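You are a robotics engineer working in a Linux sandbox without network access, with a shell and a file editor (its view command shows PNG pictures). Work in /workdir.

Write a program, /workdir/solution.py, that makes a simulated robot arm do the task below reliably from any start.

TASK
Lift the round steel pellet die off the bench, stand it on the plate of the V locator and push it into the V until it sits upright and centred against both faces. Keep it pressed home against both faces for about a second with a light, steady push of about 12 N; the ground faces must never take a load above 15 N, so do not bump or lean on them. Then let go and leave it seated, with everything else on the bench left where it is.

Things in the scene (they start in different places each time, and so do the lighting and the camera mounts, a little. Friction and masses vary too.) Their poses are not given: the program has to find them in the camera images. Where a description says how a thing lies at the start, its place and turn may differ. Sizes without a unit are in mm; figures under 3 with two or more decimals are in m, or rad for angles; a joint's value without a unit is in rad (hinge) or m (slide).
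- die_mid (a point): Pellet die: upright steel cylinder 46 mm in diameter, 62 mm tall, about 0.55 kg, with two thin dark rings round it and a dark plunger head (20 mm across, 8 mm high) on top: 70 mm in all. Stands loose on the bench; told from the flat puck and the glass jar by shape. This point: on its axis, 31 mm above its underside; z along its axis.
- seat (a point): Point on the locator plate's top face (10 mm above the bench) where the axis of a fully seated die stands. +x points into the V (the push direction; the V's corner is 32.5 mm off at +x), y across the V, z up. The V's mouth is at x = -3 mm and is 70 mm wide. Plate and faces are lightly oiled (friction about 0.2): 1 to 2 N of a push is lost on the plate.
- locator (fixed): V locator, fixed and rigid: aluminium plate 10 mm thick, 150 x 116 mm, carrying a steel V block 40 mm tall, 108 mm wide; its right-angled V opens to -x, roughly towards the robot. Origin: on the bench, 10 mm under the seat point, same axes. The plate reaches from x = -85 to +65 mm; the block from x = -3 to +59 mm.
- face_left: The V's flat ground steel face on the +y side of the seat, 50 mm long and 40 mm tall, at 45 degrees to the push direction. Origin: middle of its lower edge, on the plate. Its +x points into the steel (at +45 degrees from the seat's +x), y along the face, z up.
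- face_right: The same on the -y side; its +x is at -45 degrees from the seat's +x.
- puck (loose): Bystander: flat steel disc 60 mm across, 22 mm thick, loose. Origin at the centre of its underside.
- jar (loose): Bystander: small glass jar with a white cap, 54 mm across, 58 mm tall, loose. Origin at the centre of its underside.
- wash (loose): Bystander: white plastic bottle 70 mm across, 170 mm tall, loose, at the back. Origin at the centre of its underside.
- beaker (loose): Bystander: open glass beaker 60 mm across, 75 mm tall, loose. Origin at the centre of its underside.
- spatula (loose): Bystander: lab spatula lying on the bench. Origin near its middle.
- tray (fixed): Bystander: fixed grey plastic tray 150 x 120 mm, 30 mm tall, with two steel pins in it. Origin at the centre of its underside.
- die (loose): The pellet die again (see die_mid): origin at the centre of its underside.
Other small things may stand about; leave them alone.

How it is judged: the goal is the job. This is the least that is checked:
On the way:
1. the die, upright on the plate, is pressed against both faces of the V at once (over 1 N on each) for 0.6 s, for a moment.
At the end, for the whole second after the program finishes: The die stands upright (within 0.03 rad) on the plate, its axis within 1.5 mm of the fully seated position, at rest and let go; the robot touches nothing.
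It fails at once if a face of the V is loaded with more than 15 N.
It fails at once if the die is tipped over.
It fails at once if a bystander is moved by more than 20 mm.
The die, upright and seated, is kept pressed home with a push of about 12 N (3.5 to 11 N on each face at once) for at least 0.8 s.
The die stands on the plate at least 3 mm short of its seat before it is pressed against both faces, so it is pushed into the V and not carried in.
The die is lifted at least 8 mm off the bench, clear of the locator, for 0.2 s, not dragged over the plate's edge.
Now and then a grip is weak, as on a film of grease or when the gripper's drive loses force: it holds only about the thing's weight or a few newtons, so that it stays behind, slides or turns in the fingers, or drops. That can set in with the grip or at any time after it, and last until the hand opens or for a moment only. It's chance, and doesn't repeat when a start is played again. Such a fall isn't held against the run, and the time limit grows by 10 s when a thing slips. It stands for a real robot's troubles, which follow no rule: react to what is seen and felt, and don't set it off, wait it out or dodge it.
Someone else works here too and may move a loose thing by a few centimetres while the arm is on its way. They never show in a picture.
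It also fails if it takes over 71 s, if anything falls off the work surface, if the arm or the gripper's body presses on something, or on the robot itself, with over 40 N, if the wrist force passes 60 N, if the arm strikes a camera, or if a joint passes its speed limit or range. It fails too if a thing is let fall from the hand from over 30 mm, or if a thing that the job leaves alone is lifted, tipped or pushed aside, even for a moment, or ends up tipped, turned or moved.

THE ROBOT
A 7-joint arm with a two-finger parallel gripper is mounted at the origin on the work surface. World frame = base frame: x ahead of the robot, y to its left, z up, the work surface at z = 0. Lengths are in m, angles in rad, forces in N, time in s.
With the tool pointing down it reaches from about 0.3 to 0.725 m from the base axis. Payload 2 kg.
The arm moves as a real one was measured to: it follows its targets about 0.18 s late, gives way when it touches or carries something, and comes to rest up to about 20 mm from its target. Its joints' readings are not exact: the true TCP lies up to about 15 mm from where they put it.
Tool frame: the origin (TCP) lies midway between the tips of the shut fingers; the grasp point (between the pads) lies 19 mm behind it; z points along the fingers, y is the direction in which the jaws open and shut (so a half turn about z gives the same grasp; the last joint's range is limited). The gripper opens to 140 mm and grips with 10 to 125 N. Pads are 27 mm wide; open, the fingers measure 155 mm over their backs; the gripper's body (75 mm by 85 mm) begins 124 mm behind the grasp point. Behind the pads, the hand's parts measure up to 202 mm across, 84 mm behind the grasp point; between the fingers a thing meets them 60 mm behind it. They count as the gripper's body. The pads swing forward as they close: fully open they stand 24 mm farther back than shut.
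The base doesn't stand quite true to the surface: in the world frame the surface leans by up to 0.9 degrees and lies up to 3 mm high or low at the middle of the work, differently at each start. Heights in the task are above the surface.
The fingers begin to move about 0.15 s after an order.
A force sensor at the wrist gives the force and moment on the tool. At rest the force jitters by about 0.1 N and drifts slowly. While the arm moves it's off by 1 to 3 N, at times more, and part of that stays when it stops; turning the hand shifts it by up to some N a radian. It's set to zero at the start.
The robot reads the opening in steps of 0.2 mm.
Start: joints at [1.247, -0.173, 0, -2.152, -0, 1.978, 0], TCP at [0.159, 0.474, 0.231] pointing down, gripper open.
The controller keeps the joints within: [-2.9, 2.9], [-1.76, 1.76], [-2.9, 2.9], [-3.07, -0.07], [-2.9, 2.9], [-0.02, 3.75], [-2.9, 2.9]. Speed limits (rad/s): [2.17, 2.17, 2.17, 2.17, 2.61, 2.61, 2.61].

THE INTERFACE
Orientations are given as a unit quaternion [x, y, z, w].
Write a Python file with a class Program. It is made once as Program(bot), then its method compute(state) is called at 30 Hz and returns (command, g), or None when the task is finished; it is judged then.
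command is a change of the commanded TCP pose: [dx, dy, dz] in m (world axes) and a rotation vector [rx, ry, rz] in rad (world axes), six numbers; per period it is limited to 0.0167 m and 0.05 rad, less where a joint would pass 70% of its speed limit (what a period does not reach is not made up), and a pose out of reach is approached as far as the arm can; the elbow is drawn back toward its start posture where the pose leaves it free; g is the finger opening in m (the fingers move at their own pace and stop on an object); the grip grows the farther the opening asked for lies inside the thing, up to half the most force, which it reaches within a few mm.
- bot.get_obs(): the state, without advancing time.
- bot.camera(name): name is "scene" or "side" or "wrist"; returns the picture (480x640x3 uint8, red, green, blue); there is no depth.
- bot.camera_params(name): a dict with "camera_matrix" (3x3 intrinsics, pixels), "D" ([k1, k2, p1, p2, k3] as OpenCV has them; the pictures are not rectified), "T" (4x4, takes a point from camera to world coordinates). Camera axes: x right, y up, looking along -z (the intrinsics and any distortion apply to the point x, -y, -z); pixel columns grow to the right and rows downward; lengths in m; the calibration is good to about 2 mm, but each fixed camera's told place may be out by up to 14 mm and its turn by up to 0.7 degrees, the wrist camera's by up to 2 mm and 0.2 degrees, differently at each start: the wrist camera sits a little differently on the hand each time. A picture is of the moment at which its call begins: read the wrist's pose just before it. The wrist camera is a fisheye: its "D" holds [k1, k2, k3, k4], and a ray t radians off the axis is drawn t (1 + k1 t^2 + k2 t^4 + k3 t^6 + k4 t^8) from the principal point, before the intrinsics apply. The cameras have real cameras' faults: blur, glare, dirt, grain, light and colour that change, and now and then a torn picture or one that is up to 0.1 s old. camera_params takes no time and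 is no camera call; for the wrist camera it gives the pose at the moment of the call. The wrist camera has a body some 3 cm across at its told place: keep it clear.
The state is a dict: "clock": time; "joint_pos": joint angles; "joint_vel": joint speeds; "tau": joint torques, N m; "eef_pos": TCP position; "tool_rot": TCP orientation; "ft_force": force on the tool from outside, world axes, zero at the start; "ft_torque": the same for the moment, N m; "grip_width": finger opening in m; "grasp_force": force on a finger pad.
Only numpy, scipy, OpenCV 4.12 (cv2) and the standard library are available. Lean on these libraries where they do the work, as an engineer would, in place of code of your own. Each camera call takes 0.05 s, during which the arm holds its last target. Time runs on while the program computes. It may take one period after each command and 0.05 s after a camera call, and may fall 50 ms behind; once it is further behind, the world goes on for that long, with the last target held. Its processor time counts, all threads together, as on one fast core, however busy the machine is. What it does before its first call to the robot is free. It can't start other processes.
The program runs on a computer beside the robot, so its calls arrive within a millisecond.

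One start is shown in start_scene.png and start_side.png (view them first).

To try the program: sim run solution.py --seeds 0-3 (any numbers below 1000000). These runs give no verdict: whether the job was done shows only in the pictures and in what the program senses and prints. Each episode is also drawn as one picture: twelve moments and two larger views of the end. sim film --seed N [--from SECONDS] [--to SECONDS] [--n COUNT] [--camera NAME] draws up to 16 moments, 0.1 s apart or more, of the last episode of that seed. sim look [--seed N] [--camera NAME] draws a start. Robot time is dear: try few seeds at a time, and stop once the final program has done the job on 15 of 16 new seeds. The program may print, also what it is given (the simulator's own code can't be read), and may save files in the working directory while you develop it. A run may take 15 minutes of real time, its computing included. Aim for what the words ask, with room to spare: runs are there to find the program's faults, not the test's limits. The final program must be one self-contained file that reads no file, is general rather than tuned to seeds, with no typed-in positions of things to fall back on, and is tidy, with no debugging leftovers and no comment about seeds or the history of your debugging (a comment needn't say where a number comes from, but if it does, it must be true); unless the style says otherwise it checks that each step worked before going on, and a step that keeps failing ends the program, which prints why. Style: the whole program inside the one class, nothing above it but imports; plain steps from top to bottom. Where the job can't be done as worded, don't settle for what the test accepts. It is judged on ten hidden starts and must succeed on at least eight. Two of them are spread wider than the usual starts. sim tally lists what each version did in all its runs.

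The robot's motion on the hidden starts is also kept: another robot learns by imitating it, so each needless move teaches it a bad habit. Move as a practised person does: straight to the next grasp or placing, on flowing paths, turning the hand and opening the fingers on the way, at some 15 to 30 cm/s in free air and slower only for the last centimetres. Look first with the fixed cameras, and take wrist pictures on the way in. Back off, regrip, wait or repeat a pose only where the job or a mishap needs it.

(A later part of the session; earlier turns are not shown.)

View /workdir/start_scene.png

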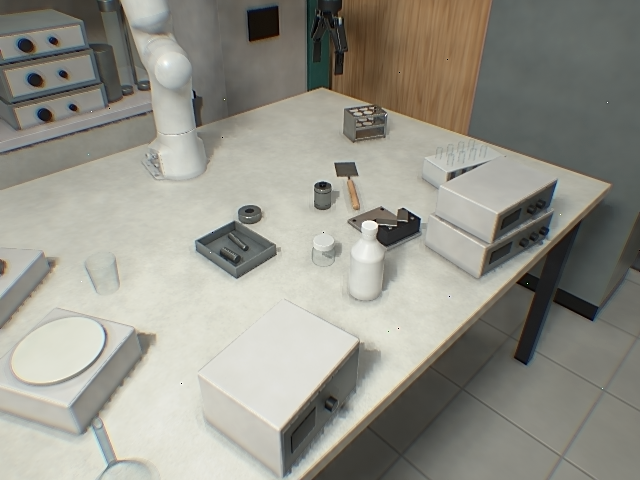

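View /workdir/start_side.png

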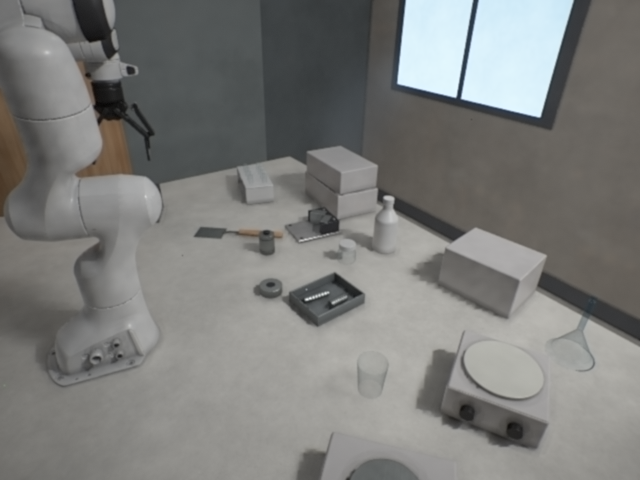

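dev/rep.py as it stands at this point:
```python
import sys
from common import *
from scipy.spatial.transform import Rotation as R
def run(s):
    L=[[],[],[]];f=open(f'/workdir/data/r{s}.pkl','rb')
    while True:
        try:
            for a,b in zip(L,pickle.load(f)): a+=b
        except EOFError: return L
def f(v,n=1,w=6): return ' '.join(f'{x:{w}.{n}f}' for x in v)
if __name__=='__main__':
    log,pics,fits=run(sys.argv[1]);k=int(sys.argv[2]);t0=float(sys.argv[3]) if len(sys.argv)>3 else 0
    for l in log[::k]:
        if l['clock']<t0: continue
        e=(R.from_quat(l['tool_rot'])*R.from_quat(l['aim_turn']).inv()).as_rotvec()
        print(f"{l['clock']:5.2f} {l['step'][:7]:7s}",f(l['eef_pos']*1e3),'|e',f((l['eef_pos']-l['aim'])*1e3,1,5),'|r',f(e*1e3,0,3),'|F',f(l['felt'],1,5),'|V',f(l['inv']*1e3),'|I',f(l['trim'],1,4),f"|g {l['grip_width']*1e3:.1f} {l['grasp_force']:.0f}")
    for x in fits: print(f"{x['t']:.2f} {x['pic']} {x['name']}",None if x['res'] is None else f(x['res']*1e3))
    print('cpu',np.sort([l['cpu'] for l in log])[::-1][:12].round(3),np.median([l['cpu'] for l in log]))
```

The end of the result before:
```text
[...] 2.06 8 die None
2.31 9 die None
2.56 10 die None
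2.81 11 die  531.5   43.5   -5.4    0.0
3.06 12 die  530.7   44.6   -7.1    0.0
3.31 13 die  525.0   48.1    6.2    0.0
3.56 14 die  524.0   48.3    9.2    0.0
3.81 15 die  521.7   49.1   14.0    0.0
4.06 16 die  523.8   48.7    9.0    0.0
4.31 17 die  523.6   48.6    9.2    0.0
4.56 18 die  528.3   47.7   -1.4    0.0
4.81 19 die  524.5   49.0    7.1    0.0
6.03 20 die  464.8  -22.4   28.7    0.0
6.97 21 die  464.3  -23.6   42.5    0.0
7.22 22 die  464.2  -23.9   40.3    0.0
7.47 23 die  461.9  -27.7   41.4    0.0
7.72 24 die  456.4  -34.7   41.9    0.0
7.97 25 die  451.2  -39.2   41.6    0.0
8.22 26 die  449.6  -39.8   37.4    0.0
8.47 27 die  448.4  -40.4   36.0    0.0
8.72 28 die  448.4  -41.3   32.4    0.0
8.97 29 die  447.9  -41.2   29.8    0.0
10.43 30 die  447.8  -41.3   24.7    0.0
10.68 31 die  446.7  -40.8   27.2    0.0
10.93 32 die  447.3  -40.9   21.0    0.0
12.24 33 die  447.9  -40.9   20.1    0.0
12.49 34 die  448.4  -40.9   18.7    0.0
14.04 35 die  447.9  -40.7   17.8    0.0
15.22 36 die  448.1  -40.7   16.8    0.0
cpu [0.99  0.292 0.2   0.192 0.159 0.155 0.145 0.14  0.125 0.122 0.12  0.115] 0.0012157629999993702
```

```bash
cd /workdir/dev; cat replay.py; cat common.py; python3 - <<'P'
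from rep import *
import cv2
log,pics,fits=run(15)
ims=[cv2.cvtColor(pics[i]['im'],cv2.COLOR_RGB2BGR) for i in (9,11,13,15,17,19,20,21,25)]
for im,i in zip(ims,(9,11,13,15,17,19,20,21,25)): cv2.putText(im,str(i),(10,30),0,1,(0,255,255),2)
cv2.imwrite('/workdir/pics/t.png',np.vstack([np.hstack(ims[i:i+3]) for i in (0,3,6)]))
P
```

View /workdir/pics/t.png

```text
# replay recorded wrist pictures through the present vision code
import sys,time;sys.path.insert(0,'/workdir')
from rep import *
from off import mk
from cal import truth
from solution import Program
f0=Program.fit;m0=Program.scan
def fit(s,*a): r=f0(s,*a);s.share=r[1];return r
def scan(s,*a): r=m0(s,*a);s.sc=r.max();s.share=0;return r
Program.fit=fit;Program.scan=scan
for s in sys.argv[1:]:
    log,pics,fits=run(s);out=[];z=[];tm=0;tg=next(l['clock'] for l in log if .038<l['grip_width']<.045)
    for x in fits:
        pc=pics[x['pic']];P,b=mk(pc['state']);b.d={'wrist':[pc['im']],'wrist_p':pc['p']};P.look('wrist');t=time.process_time();v=P.look('wrist')
        hs=x.get('hs',0 if x.get('level') else .026)
        if x['name']=='locator':
            P.hide_die(v,P.tcp+P.turn.apply(x['in_hand']) if pc['state']['grip_width']<.05 else x['guess'][:3]+[0,0,.01])
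        r=P.locate(v,x['name'],x['guess'],x['reach'],hs);tm=max(tm,time.process_time()-t)
        out.append((x['name'][0].upper() if r is not None else x['name'][0])+'%02d/%02d'%(P.sc*100,P.share*100))
        if r is not None and x['name']=='die' and x['t']<tg: z.append(r[2])
        if hs==0 and r is not None: out[-1]+=str((P.local(x['guess'],r[:3])*1e3).round(1)[:2])
    t=truth(s)
    print(s,'zerr %.1f'%((np.median(z[-5:])-t[0])*1e3) if t else '','cpu %.3f'%tm,' '.join(out[:40]))
import pickle, numpy as np, cv2
np.set_printoptions(precision=4, suppress=True, linewidth=160)
def load(s): return pickle.load(open(f'/workdir/data/s{s}.pkl','rb'))
def proj(p,P,fish=False):
    T=p['T'];q=(np.asarray(P,float).reshape(-1,3)-T[:3,3])@T[:3,:3]*[1,-1,-1]
    if fish or len(p['D'])==4:
        return cv2.fisheye.projectPoints(q[None],np.zeros(3),np.zeros(3),p['camera_matrix'],p['D'])[0][0]
    return cv2.projectPoints(q,np.zeros(3),np.zeros(3),p['camera_matrix'],p['D'])[0][:,0]
def ortho(img,p,z=0,x0=.2,x1=.9,y0=-.45,y1=.45,res=.002):
    xs=np.arange(x0,x1,res);ys=np.arange(y0,y1,res)
    X,Y=np.meshgrid(xs[::-1],ys[::-1],indexing='ij')
    uv=proj(p,np.stack([X,Y,X*0+z],-1)).reshape(X.shape+(2,)).astype(np.float32)
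    return cv2.remap(img,uv[...,0],uv[...,1],cv2.INTER_LINEAR)
def ray(p,uv):
    uv=np.array(uv,float).reshape(-1,1,2)
    n=(cv2.fisheye.undistortPoints(uv,p['camera_matrix'],p['D']) if len(p['D'])==4 else cv2.undistortPoints(uv,p['camera_matrix'],p['D']))[:,0]
    d=np.c_[n[:,0],-n[:,1],-np.ones(len(n))]@p['T'][:3,:3].T
    return p['T'][:3,3],d
def onz(p,uv,z):
    o,d=ray(p,uv); return o+d*((z-o[2])/d[:,2:])
```

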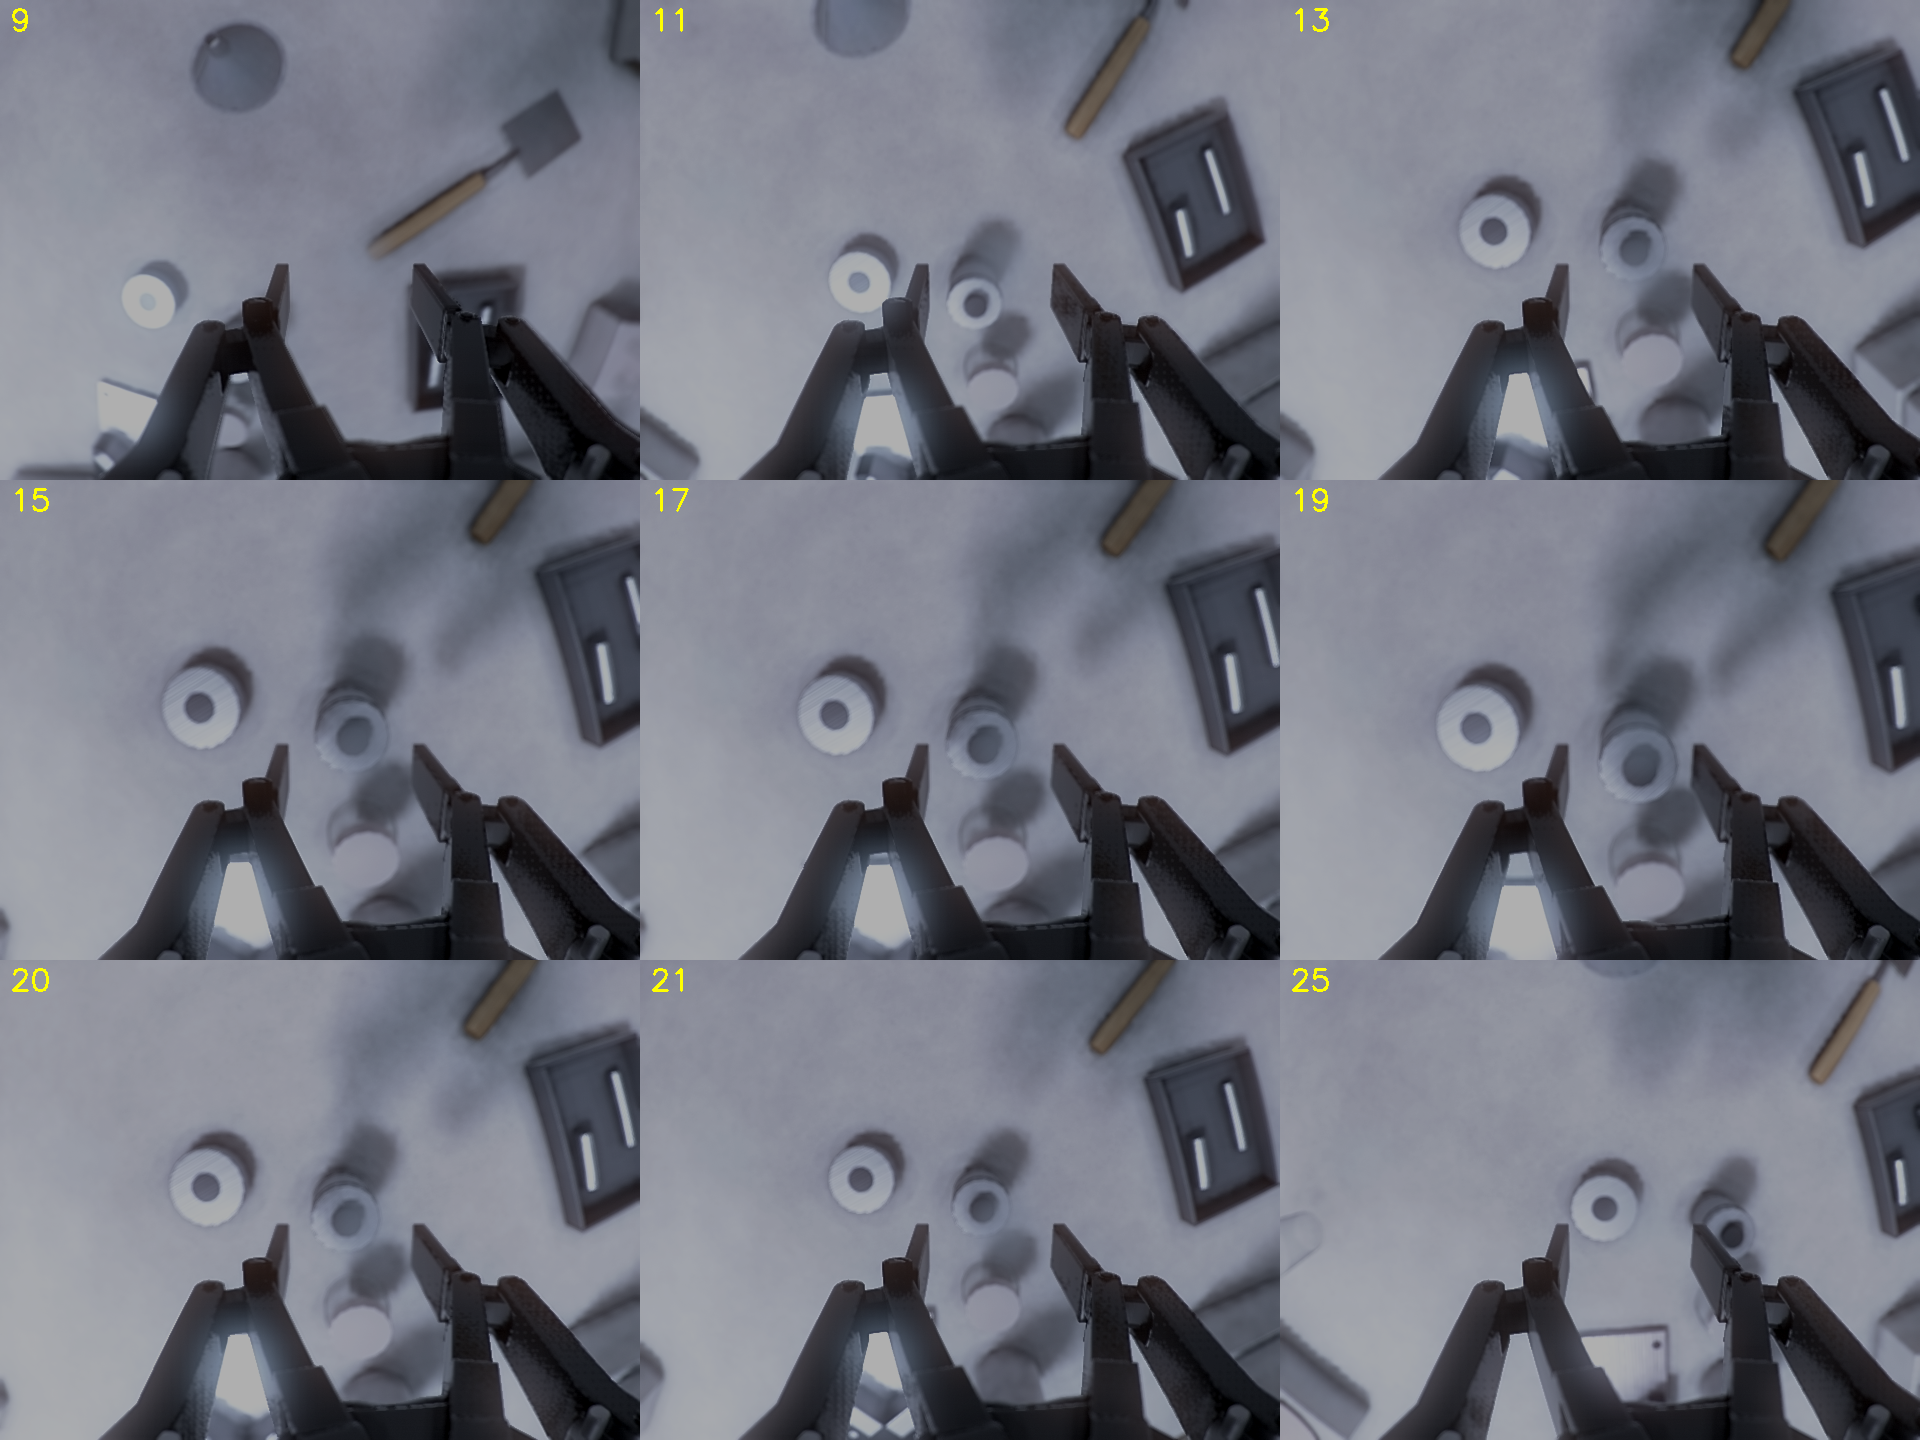

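```bash
cd /workdir/dev; cat off.py | head -40; cat cal.py | head -40; python3 - <<'P'
from rep import *
from cal import truth
import glob
for s in [0,1,2,3,4,6,7,8,9,10,11,14,15,16]:
    log,pics,fits=run(s)
    try: t=truth(s)
    except Exception as e: t=None
    i=next(i for i,l in enumerate(log) if .038<l['grip_width']<.045)
    F=np.array([l['ft_force'] for l in log[i-6:i+8]]);F=F-F[0]
    print(s,t and np.round(np.array(t[0])*1e3,1),'tcp %.1f'%(log[i+1]['eef_pos'][2]*1e3),'loc z %.1f'%(log[-1]['loc'][2]*1e3),'Fz',f(F[4:,2],1,5),'w',f([l['grip_width']*1e3 for l in log[i:i+6]],1,4))
P
```

```text
import sys,time;sys.path.insert(0,'/workdir')
from common import *
from solution import Program
class Bot:
    def camera_params(s,n): return s.d[n+'_p']
    k=0
    def camera(s,n): s.k+=1; return s.d[n][s.k%len(s.d[n])]
def mk(state):
    b=Bot();P=Program(b);P.sense(state);return P,b
def draw(P,im,v,name,pose,col,k=2,r=1):
    pts,_,_=P.facing(v,name,np.array(pose))
    for z in P.pixels(v,pts+pose[:3]): cv2.circle(im,(int((z[0]+.5)*k),int((z[1]+.5)*k)),r,col,-1)
if __name__=='__main__':
  tiles=[]
  for s in range(24):
    d=load(s);P,b=mk(d['state']);b.d=d
    vs=[P.look('scene',3),P.look('side',3)]
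    ims=[cv2.resize(cv2.cvtColor(v.grey.astype(np.uint8),cv2.COLOR_GRAY2BGR),None,fx=2,fy=2) for v in vs]
    txt=f'{s:2d}';res={}
    for nm,tk,col in(('die',[],(0,0,255)),('locator',['die'],(0,255,255)),('bottle',[],(255,0,255))):
        t=time.process_time();pose,sc=P.search_bench(vs,nm);t=time.process_time()-t;res[nm]=pose
        a,g,i,j=P.dbg;sec=a[np.linalg.norm(g-g[i,j],axis=2)>.06].max()
        txt+=f' |{nm[:3]} {sc:.2f}/{sec:.2f} {pose[0]:.2f} {pose[1]:5.2f} {t:.2f}s'
        for im,v in zip(ims,vs): draw(P,im,v,nm,pose,col)
    print(txt,'yaw %.2f'%res['locator'][3],'d-jar %.3f d-bot %.3f'%(0,np.linalg.norm(res['die']-res['bottle'])))
    tiles.append(cv2.resize(np.hstack([ims[0][300:700,300:900],ims[1][340:740,440:940]]),None,fx=.6,fy=.6,interpolation=cv2.INTER_AREA))
  cv2.imwrite(f'../m0.png',np.vstack([np.hstack(tiles[3*i:3*i+3]) for i in range(8)]))
import sys
from vis import *
from solution import Program
def truth(s):
    log,pics,fits=run(s)
    hold=[i for i,l in enumerate(log) if .04<l['grip_width']<.045]
    if not hold: return None
    i=hold[0];zg=log[i+1]['eef_pos'][2]
    st=[l for l in log[i+30:] if .04<l['grip_width']<.045 and l['felt'][2]>4.5 and abs(l['inv'][0])<.03 and abs(l['inv'][1])<.01][3:10]
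    lf=[x for x in fits if x['name']=='locator' and x['res'] is not None]
    if not st or not lf: return None
    lz=np.median([x['res'][2] for x in lf[-3:]])
    z=zg-(np.mean([l['eef_pos'][2] for l in st])-lz-.01)
    pre=[x for x in fits if x['name']=='die' and x['t']<log[i]['clock'] and x['res'] is not None][-4:]
    post=[(x,y) for x in fits for y in lf if x['name']=='die' and y['pic']==x['pic']][-1:]
    return z,pre,post,pics
V={
'old':lambda ring,fl:[ring(23, 61.5, 48), ring(23, 0, 48, 0, 1), ring(10, 69.5, 32, 1, -1), ring(10, 62, 32, 1, 1)],
'fil':lambda ring,fl:[ring(22.8, 60, 64,0,-1), ring(22.8, 2, 48, 0, 1), ring(10, 69, 24, 1, -1), ring(10, 62, 24, 1, 1)],
'fil+flank':lambda ring,fl:[ring(22.8, 60, 64,0,-1), ring(22.8, 2, 48, 0, 1), ring(10, 69, 24, 1, -1), ring(10, 62, 24, 1, 1),fl(22.6,10,22.6,58,6)],
'fil noplung':lambda ring,fl:[ring(22.8, 60, 64,0,-1), ring(22.8, 2, 48, 0, 1)],
'fil signed':lambda ring,fl:[ring(22.8, 60, 64,0,-1), ring(22.8, 2, 48, 1, 1), ring(10, 69, 24, 1, -1), ring(10, 62, 24, 1, 1)],
'top only':lambda ring,fl:[ring(22.8, 60, 64,0,-1), ring(10, 69, 24, 1, -1), ring(10, 62, 24, 1, 1)],
'ring':lambda ring,fl:[ring(22.8, 60, 64,0,-1), ring(22.8, 2, 48, 1, 1), ring(10, 69, 24, 1, -1), ring(10, 62, 24, 1, 1),ring(23,46,32,1,1),ring(23,56,32,-1,1)],
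}
if __name__=='__main__':
  D={s:truth(s) for s in sys.argv[1:]};D={s:d for s,d in D.items() if d}
  for n,dc in V.items():
    Program.DC=staticmethod(dc);out=[];ms=[]
    for s,(z,pre,post,pics) in D.items():
        e=[(redo(pics,x)[0].dbg[0][2]-z)*1e3 for x in pre];ms.append(np.median(e[-3:]));out.append(f(e,1,4))
    print(f'{n:12s} mean {np.mean(ms):.1f} sd {np.std(ms):.1f} |',' |'.join(out) if len(D)<6 else f(ms,1,4))
0 5.9 tcp 44.4 loc z 6.6 Fz  -0.2  -0.1   5.3  -2.9  -4.4   1.0  -1.1  -3.3  -5.0  -6.3 w 42.9 42.7 42.7 42.7 42.7 42.7
1 8.1 tcp 47.6 loc z 8.2 Fz   0.0   0.5   9.2  -2.3  10.6   2.9  -0.8  -2.1  -4.0  -5.1 w 42.7 42.4 42.4 42.4 42.4 42.4
2 5.8 tcp 51.5 loc z 5.6 Fz  -0.2  -0.3  16.1  -4.2   7.9   2.8  -1.1  -3.5  -5.3  -7.1 w 42.6 41.9 41.9 41.9 41.9 41.9
3 1.7 tcp 47.1 loc z 6.1 Fz   0.4   0.2   7.5  -2.9  12.8   2.8  -1.2  -2.8  -4.7  -6.4 w 42.7 42.2 42.2 42.2 42.2 42.2
4 8.8 tcp 61.7 loc z 9.7 Fz  -0.3  -0.1   8.2  -2.7  -3.9   0.5  -2.1  -3.5  -4.7  -5.8 w 42.6 41.3 41.3 41.3 41.3 41.3
6 11.6 tcp 65.2 loc z 11.6 Fz   0.1   0.2  18.8  -1.9  -0.8   2.1  -0.4  -2.4  -4.3  -5.4 w 42.4 40.8 40.8 40.8 40.8 40.8
7 15.6 tcp 70.9 loc z 14.1 Fz   0.5   0.3   0.3   0.5   0.6   1.8   3.4   4.6   4.5   4.3 w 41.5 33.2 30.3 30.1 30.1 30.1
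8 7.5 tcp 54.5 loc z 9.4 Fz   0.3   0.4  16.0  -1.9   3.8   2.6  -0.7  -2.4  -4.3  -5.1 w 42.6 41.7 41.7 41.7 41.7 41.7
9 8.1 tcp 54.5 loc z 7.2 Fz   0.1   0.3  14.5  -3.9   7.8   2.8  -0.7  -2.8  -4.4  -6.2 w 42.6 41.7 41.7 41.7 41.7 41.7
10 7.8 tcp 55.2 loc z 7.4 Fz  -0.1  -0.0  13.7  -3.0  10.4   2.6  -1.0  -2.9  -4.5  -5.6 w 42.6 41.9 41.9 41.9 41.9 41.9
11 3.6 tcp 51.2 loc z 5.3 Fz   0.2   0.1  12.0  -3.8  12.4   2.7  -1.4  -2.9  -5.0  -6.9 w 42.6 41.7 41.7 41.7 41.7 41.7
14 10.2 tcp 61.3 loc z 7.3 Fz  -0.4   1.7  12.4  -4.0   7.6   3.7   1.5  -1.5  -2.8  -4.9 w 42.4 41.2 41.2 41.2 41.2 41.2
15 None tcp 58.0 loc z 0.0 Fz  -0.6   1.1  17.8  -3.9   9.2   3.8   2.9  -0.6  -3.3  -3.9 w 42.4 41.2 41.2 41.2 41.2 41.2
16 10.9 tcp 60.8 loc z 11.0 Fz  -0.3  -0.2  16.0  -4.1  10.3   2.7   2.4   0.3  -2.2  -4.1 w 42.6 41.3 41.3 41.3 41.3 41.3
```

```bash
cd /workdir/dev; python3 rep.py 15 1 5.15 | head -28 | cut -c1-35,70-95,150-; python3 rep.py 14 1 5.1 | head -28 | cut -c1-35,70-95,150-; cat last.log | head -20; sim tally | tail -3
```

```text
 5.16 grasp    522.1   46.8   56.7 3 |F   0.0  -0.1   5.7 |V |g 68.0 0
 5.19 grasp    522.2   46.9   56.5 3 |F   0.1  -0.1   5.7 |V |g 65.7 0
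 5.22 grasp    522.3   46.9   56.4 3 |F   0.1  -0.1   5.6 |V |g 58.1 0
 5.26 grasp    523.1   47.9   56.7 2 |F   0.7  -0.3   6.4 |V |g 49.8 0
 5.29 grasp    523.9   48.3   57.2 3 |F  -1.3  -2.3  15.5 |V |g 42.4 44
 5.33 carry    524.6   48.3   58.0 2 |F  -1.7  -1.9  13.0 |V |g 41.2 64
 5.36 carry    524.7   48.1   57.6 2 |F  -0.7   0.1   8.7 |V |g 41.2 66
 5.39 carry    524.7   48.1   57.6 1 |F  -1.4  -0.4  12.6 |V |g 41.2 65
 5.42 carry    524.7   48.1   57.7 1 |F  -0.8  -0.8   9.4 |V |g 41.2 65
 5.46 carry    524.8   48.1   57.8 1 |F  -0.5  -0.7   7.2 |V |g 41.2 64
 5.49 carry    524.8   48.1   57.9 0 |F  -0.3  -0.2   4.1 |V |g 41.2 64
 5.53 carry    524.8   48.2   58.2 1 |F  -0.2  -0.2   2.5 |V |g 41.2 64
 5.56 carry    524.9   48.2   58.7 3 |F  -0.4  -0.7   2.5 |V |g 43.4 30
 5.59 carry    525.0   48.1   59.8 5 |F  -0.6  -1.0   2.4 |V |g 43.8 22
 5.62 carry    525.3   48.1   61.6 8 |F  -0.6  -1.1   1.8 |V |g 43.8 20
 5.66 carry    525.9   48.1   64.3 1 |F  -0.6  -0.9   2.0 |V |g 43.8 14
 5.69 let_go   527.1   48.3   68.0 5 |F  -0.3  -0.3   2.9 |V |g 34.9 0
 5.72 let_go   528.4   48.5   72.6 5 |F  -0.0  -0.0   3.5 |V |g 30.4 0
 5.76 let_go   529.6   48.6   78.0 4 |F  -0.1  -0.3   3.8 |V |g 30.1 0
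 5.79 let_go   530.4   48.5   83.6 3 |F   0.2   0.3   4.9 |V |g 29.9 0
 5.83 let_go   530.5   48.1   89.2 1 |F   0.3   0.2   6.0 |V |g 29.9 0
 5.86 let_go   530.2   47.5   94.1 0 |F   0.1  -0.5   5.9 |V |g 32.4 0
 5.89 let_go   529.8   47.0   98.3 0 |F   0.1  -0.0   6.1 |V |g 40.0 0
 5.92 let_go   529.4   46.4  101.7 9 |F   0.3  -0.3   6.4 |V |g 48.3 0
 5.96 let_go   528.9   45.9  104.2 9 |F   0.2  -0.3   6.0 |V |g 56.6 0
 5.99 find_di  528.4   45.4  106.0 8 |F  -0.4   0.1   5.9 |V |g 64.9 0
 6.03 find_di  528.1   45.0  107.2 8 |F  -0.7   0.2   6.2 |V |g 67.6 0
 6.11 grasp    527.6   44.4  107.9 7 |F  -0.4  -0.1   6.0 |V |g 68.0 0
 5.12 grasp    650.3  -50.5   61.0 4 |F   0.2  -0.2   5.1 |V |g 68.0 0
 5.16 grasp    650.3  -50.2   60.7 4 |F   0.2  -0.3   5.1 |V |g 68.0 0
 5.19 grasp    650.4  -50.1   60.5 4 |F   0.1  -0.4   5.0 |V |g 68.0 0
 5.22 grasp    650.4  -50.1   60.4 5 |F   0.1  -0.4   5.1 |V |g 65.7 0
 5.26 grasp    650.5  -50.1   60.3 6 |F   0.1  -0.4   5.0 |V |g 58.1 0
 5.29 grasp    650.5  -50.3   60.2 7 |F  -0.4  -0.6   6.0 |V |g 49.8 3
 5.33 grasp    651.1  -51.4   60.6 9 |F  -2.4   0.7  12.4 |V |g 42.4 45
 5.36 carry    651.4  -51.3   61.3 0 |F  -1.6   0.8   9.5 |V |g 41.2 64
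 5.39 carry    651.5  -51.3   61.0 1 |F  -0.4  -0.7   7.1 |V |g 41.2 66
 5.42 carry    651.4  -51.3   61.0 2 |F  -1.2  -0.4  11.0 |V |g 41.2 65
 5.46 carry    651.4  -51.3   61.0 3 |F  -0.2  -0.3   8.0 |V |g 41.2 65
 5.49 carry    651.4  -51.4   61.1 4 |F   0.7  -0.1   5.3 |V |g 41.2 65
 5.53 carry    651.4  -51.6   61.2 4 |F   0.9   0.1   3.2 |V |g 41.2 65
 5.56 carry    651.1  -52.1   61.4 3 |F   0.8  -0.0   1.5 |V |g 41.2 65
 5.59 carry    650.7  -53.1   61.6 0 |F   0.9  -0.3  -0.5 |V |g 41.2 64
 5.62 carry    650.1  -54.2   61.9 6 |F   0.7  -0.4  -1.9 |V |g 41.2 64
 5.66 carry    649.5  -55.4   62.6 3 |F   0.0  -0.4  -2.7 |V |g 41.2 64
 5.69 carry    649.0  -56.2   63.9 0 |F  -0.3  -0.6  -2.9 |V |g 41.2 64
 5.72 carry    648.7  -56.7   65.9 2 |F  -0.0  -0.8  -2.9 |V |g 41.2 64
 5.76 carry    648.5  -56.9   68.7 4 |F   0.2  -0.4  -2.7 |V |g 41.2 64
 5.79 carry    648.3  -56.7   72.3 5 |F  -0.3  -0.4  -2.5 |V |g 41.2 64
 5.83 carry    648.2  -56.2   76.6 6 |F  -0.4  -1.4  -2.9 |V |g 41.2 64
 5.86 carry    647.8  -55.3   81.6 7 |F   0.3  -1.6  -2.9 |V |g 41.2 64
 5.89 carry    647.1  -53.8   87.2 8 |F   0.4  -0.8  -3.3 |V |g 41.2 64
 5.92 carry    646.1  -51.9   93.4 8 |F  -0.5  -0.9  -3.3 |V |g 41.2 64
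 5.96 carry    645.0  -49.2  100.0 9 |F  -1.2  -1.1  -2.5 |V |g 41.2 64
 5.99 carry    643.9  -45.6  106.9 9 |F  -1.0  -1.4  -1.6 |V |g 41.2 64
 6.03 carry    643.0  -41.2  113.7 8 |F  -0.8  -1.9  -0.1 |V |g 41.2 64
seed 14: ran (15.24 s, 0.26 s of it while the program computed)
  peaks (forces smoothed over 0.04 s; joint_speed as a share of its limit): {'wrist_N': 12.84, 'joint_speed': 0.28}
  printed:
    /workdir/data/run_1799219644806483.pkl
    seat [-1.9 -0.2]
    Done: the die is seated.
seed 15: ran (16.61 s, 0.19 s of it while the program computed)
  peaks (forces smoothed over 0.04 s; joint_speed as a share of its limit): {'wrist_N': 9.19, 'joint_speed': 0.28}
  printed:
    /workdir/data/run_1799219650656705.pkl
    Try 1: the die slipped out of the fingers
    Try 2: the fingers did not reach far enough down the die
    Try 3: the fingers did not reach far enough down the die
    Try 4: the fingers did not reach far enough down the die
    Try 5: the fingers did not reach far enough down the die
    Stopped: too many failed tries
seed 16: ran (14.82 s, 0.23 s of it while the program computed)
  peaks (forces smoothed over 0.04 s; joint_speed as a share of its limit): {'wrist_N': 11.88, 'joint_speed': 0.32}; upsets: ['die was moved 20 mm at 2.3 s']
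  printed:
    /workdir/data/run_1799219650741985.pkl
version 7, dev/logged.py: 6 runs, on seeds 6-11; peak wrist force 13 N, highest fall 0 mm, largest shift of a thing to be left alone 0 mm
version 8, dev/logged.py: 3 runs, on seeds 14-16; peak wrist force 13 N, highest fall 0 mm, largest shift of a thing to be left alone 0 mm
The program as it stands hasn't run.
Traceback (most recent call last):
  File "/workdir/dev/rep.py", line 16, in <module>
    print(f"{l['clock']:5.2f} {l['step'][:7]:7s}",f(l['eef_pos']*1e3),'|e',f((l['eef_pos']-l['aim'])*1e3,1,5),'|r',f(e*1e3,0,3),'|F',f(l['felt'],1,5),'|V',f(l['inv']*1e3),'|I',f(l['trim'],1,4),f"|g {l['grip_width']*1e3:.1f} {l['grasp_force']:.0f}")
    ~~~~~^^^^^^^^^^^^^^^^^^^^^^^^^^^^^^^^^^^^^^^^^^^^^^^^^^^^^^^^^^^^^^^^^^^^^^^^^^^^^^^^^^^^^^^^^^^^^^^^^^^^^^^^^^^^^^^^^^^^^^^^^^^^^^^^^^^^^^^^^^^^^^^^^^^^^^^^^^^^^^^^^^^^^^^^^^^^^^^^^^^^^^^^^^^^^^^^^^^^^^^^^^^^^^^^^^^^^^^^^^^^^^^^^^^^^^^^^^^^^^^
BrokenPipeError: [Errno 32] Broken pipe
Traceback (most recent call last):
  File "/workdir/dev/rep.py", line 16, in <module>
    print(f"{l['clock']:5.2f} {l['step'][:7]:7s}",f(l['eef_pos']*1e3),'|e',f((l['eef_pos']-l['aim'])*1e3,1,5),'|r',f(e*1e3,0,3),'|F',f(l['felt'],1,5),'|V',f(l['inv']*1e3),'|I',f(l['trim'],1,4),f"|g {l['grip_width']*1e3:.1f} {l['grasp_force']:.0f}")
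    ~~~~~^^^^^^^^^^^^^^^^^^^^^^^^^^^^^^^^^^^^^^^^^^^^^^^^^^^^^^^^^^^^^^^^^^^^^^^^^^^^^^^^^^^^^^^^^^^^^^^^^^^^^^^^^^^^^^^^^^^^^^^^^^^^^^^^^^^^^^^^^^^^^^^^^^^^^^^^^^^^^^^^^^^^^^^^^^^^^^^^^^^^^^^^^^^^^^^^^^^^^^^^^^^^^^^^^^^^^^^^^^^^^^^^^^^^^^^^^^^^^^^
BrokenPipeError: [Errno 32] Broken pipe
```

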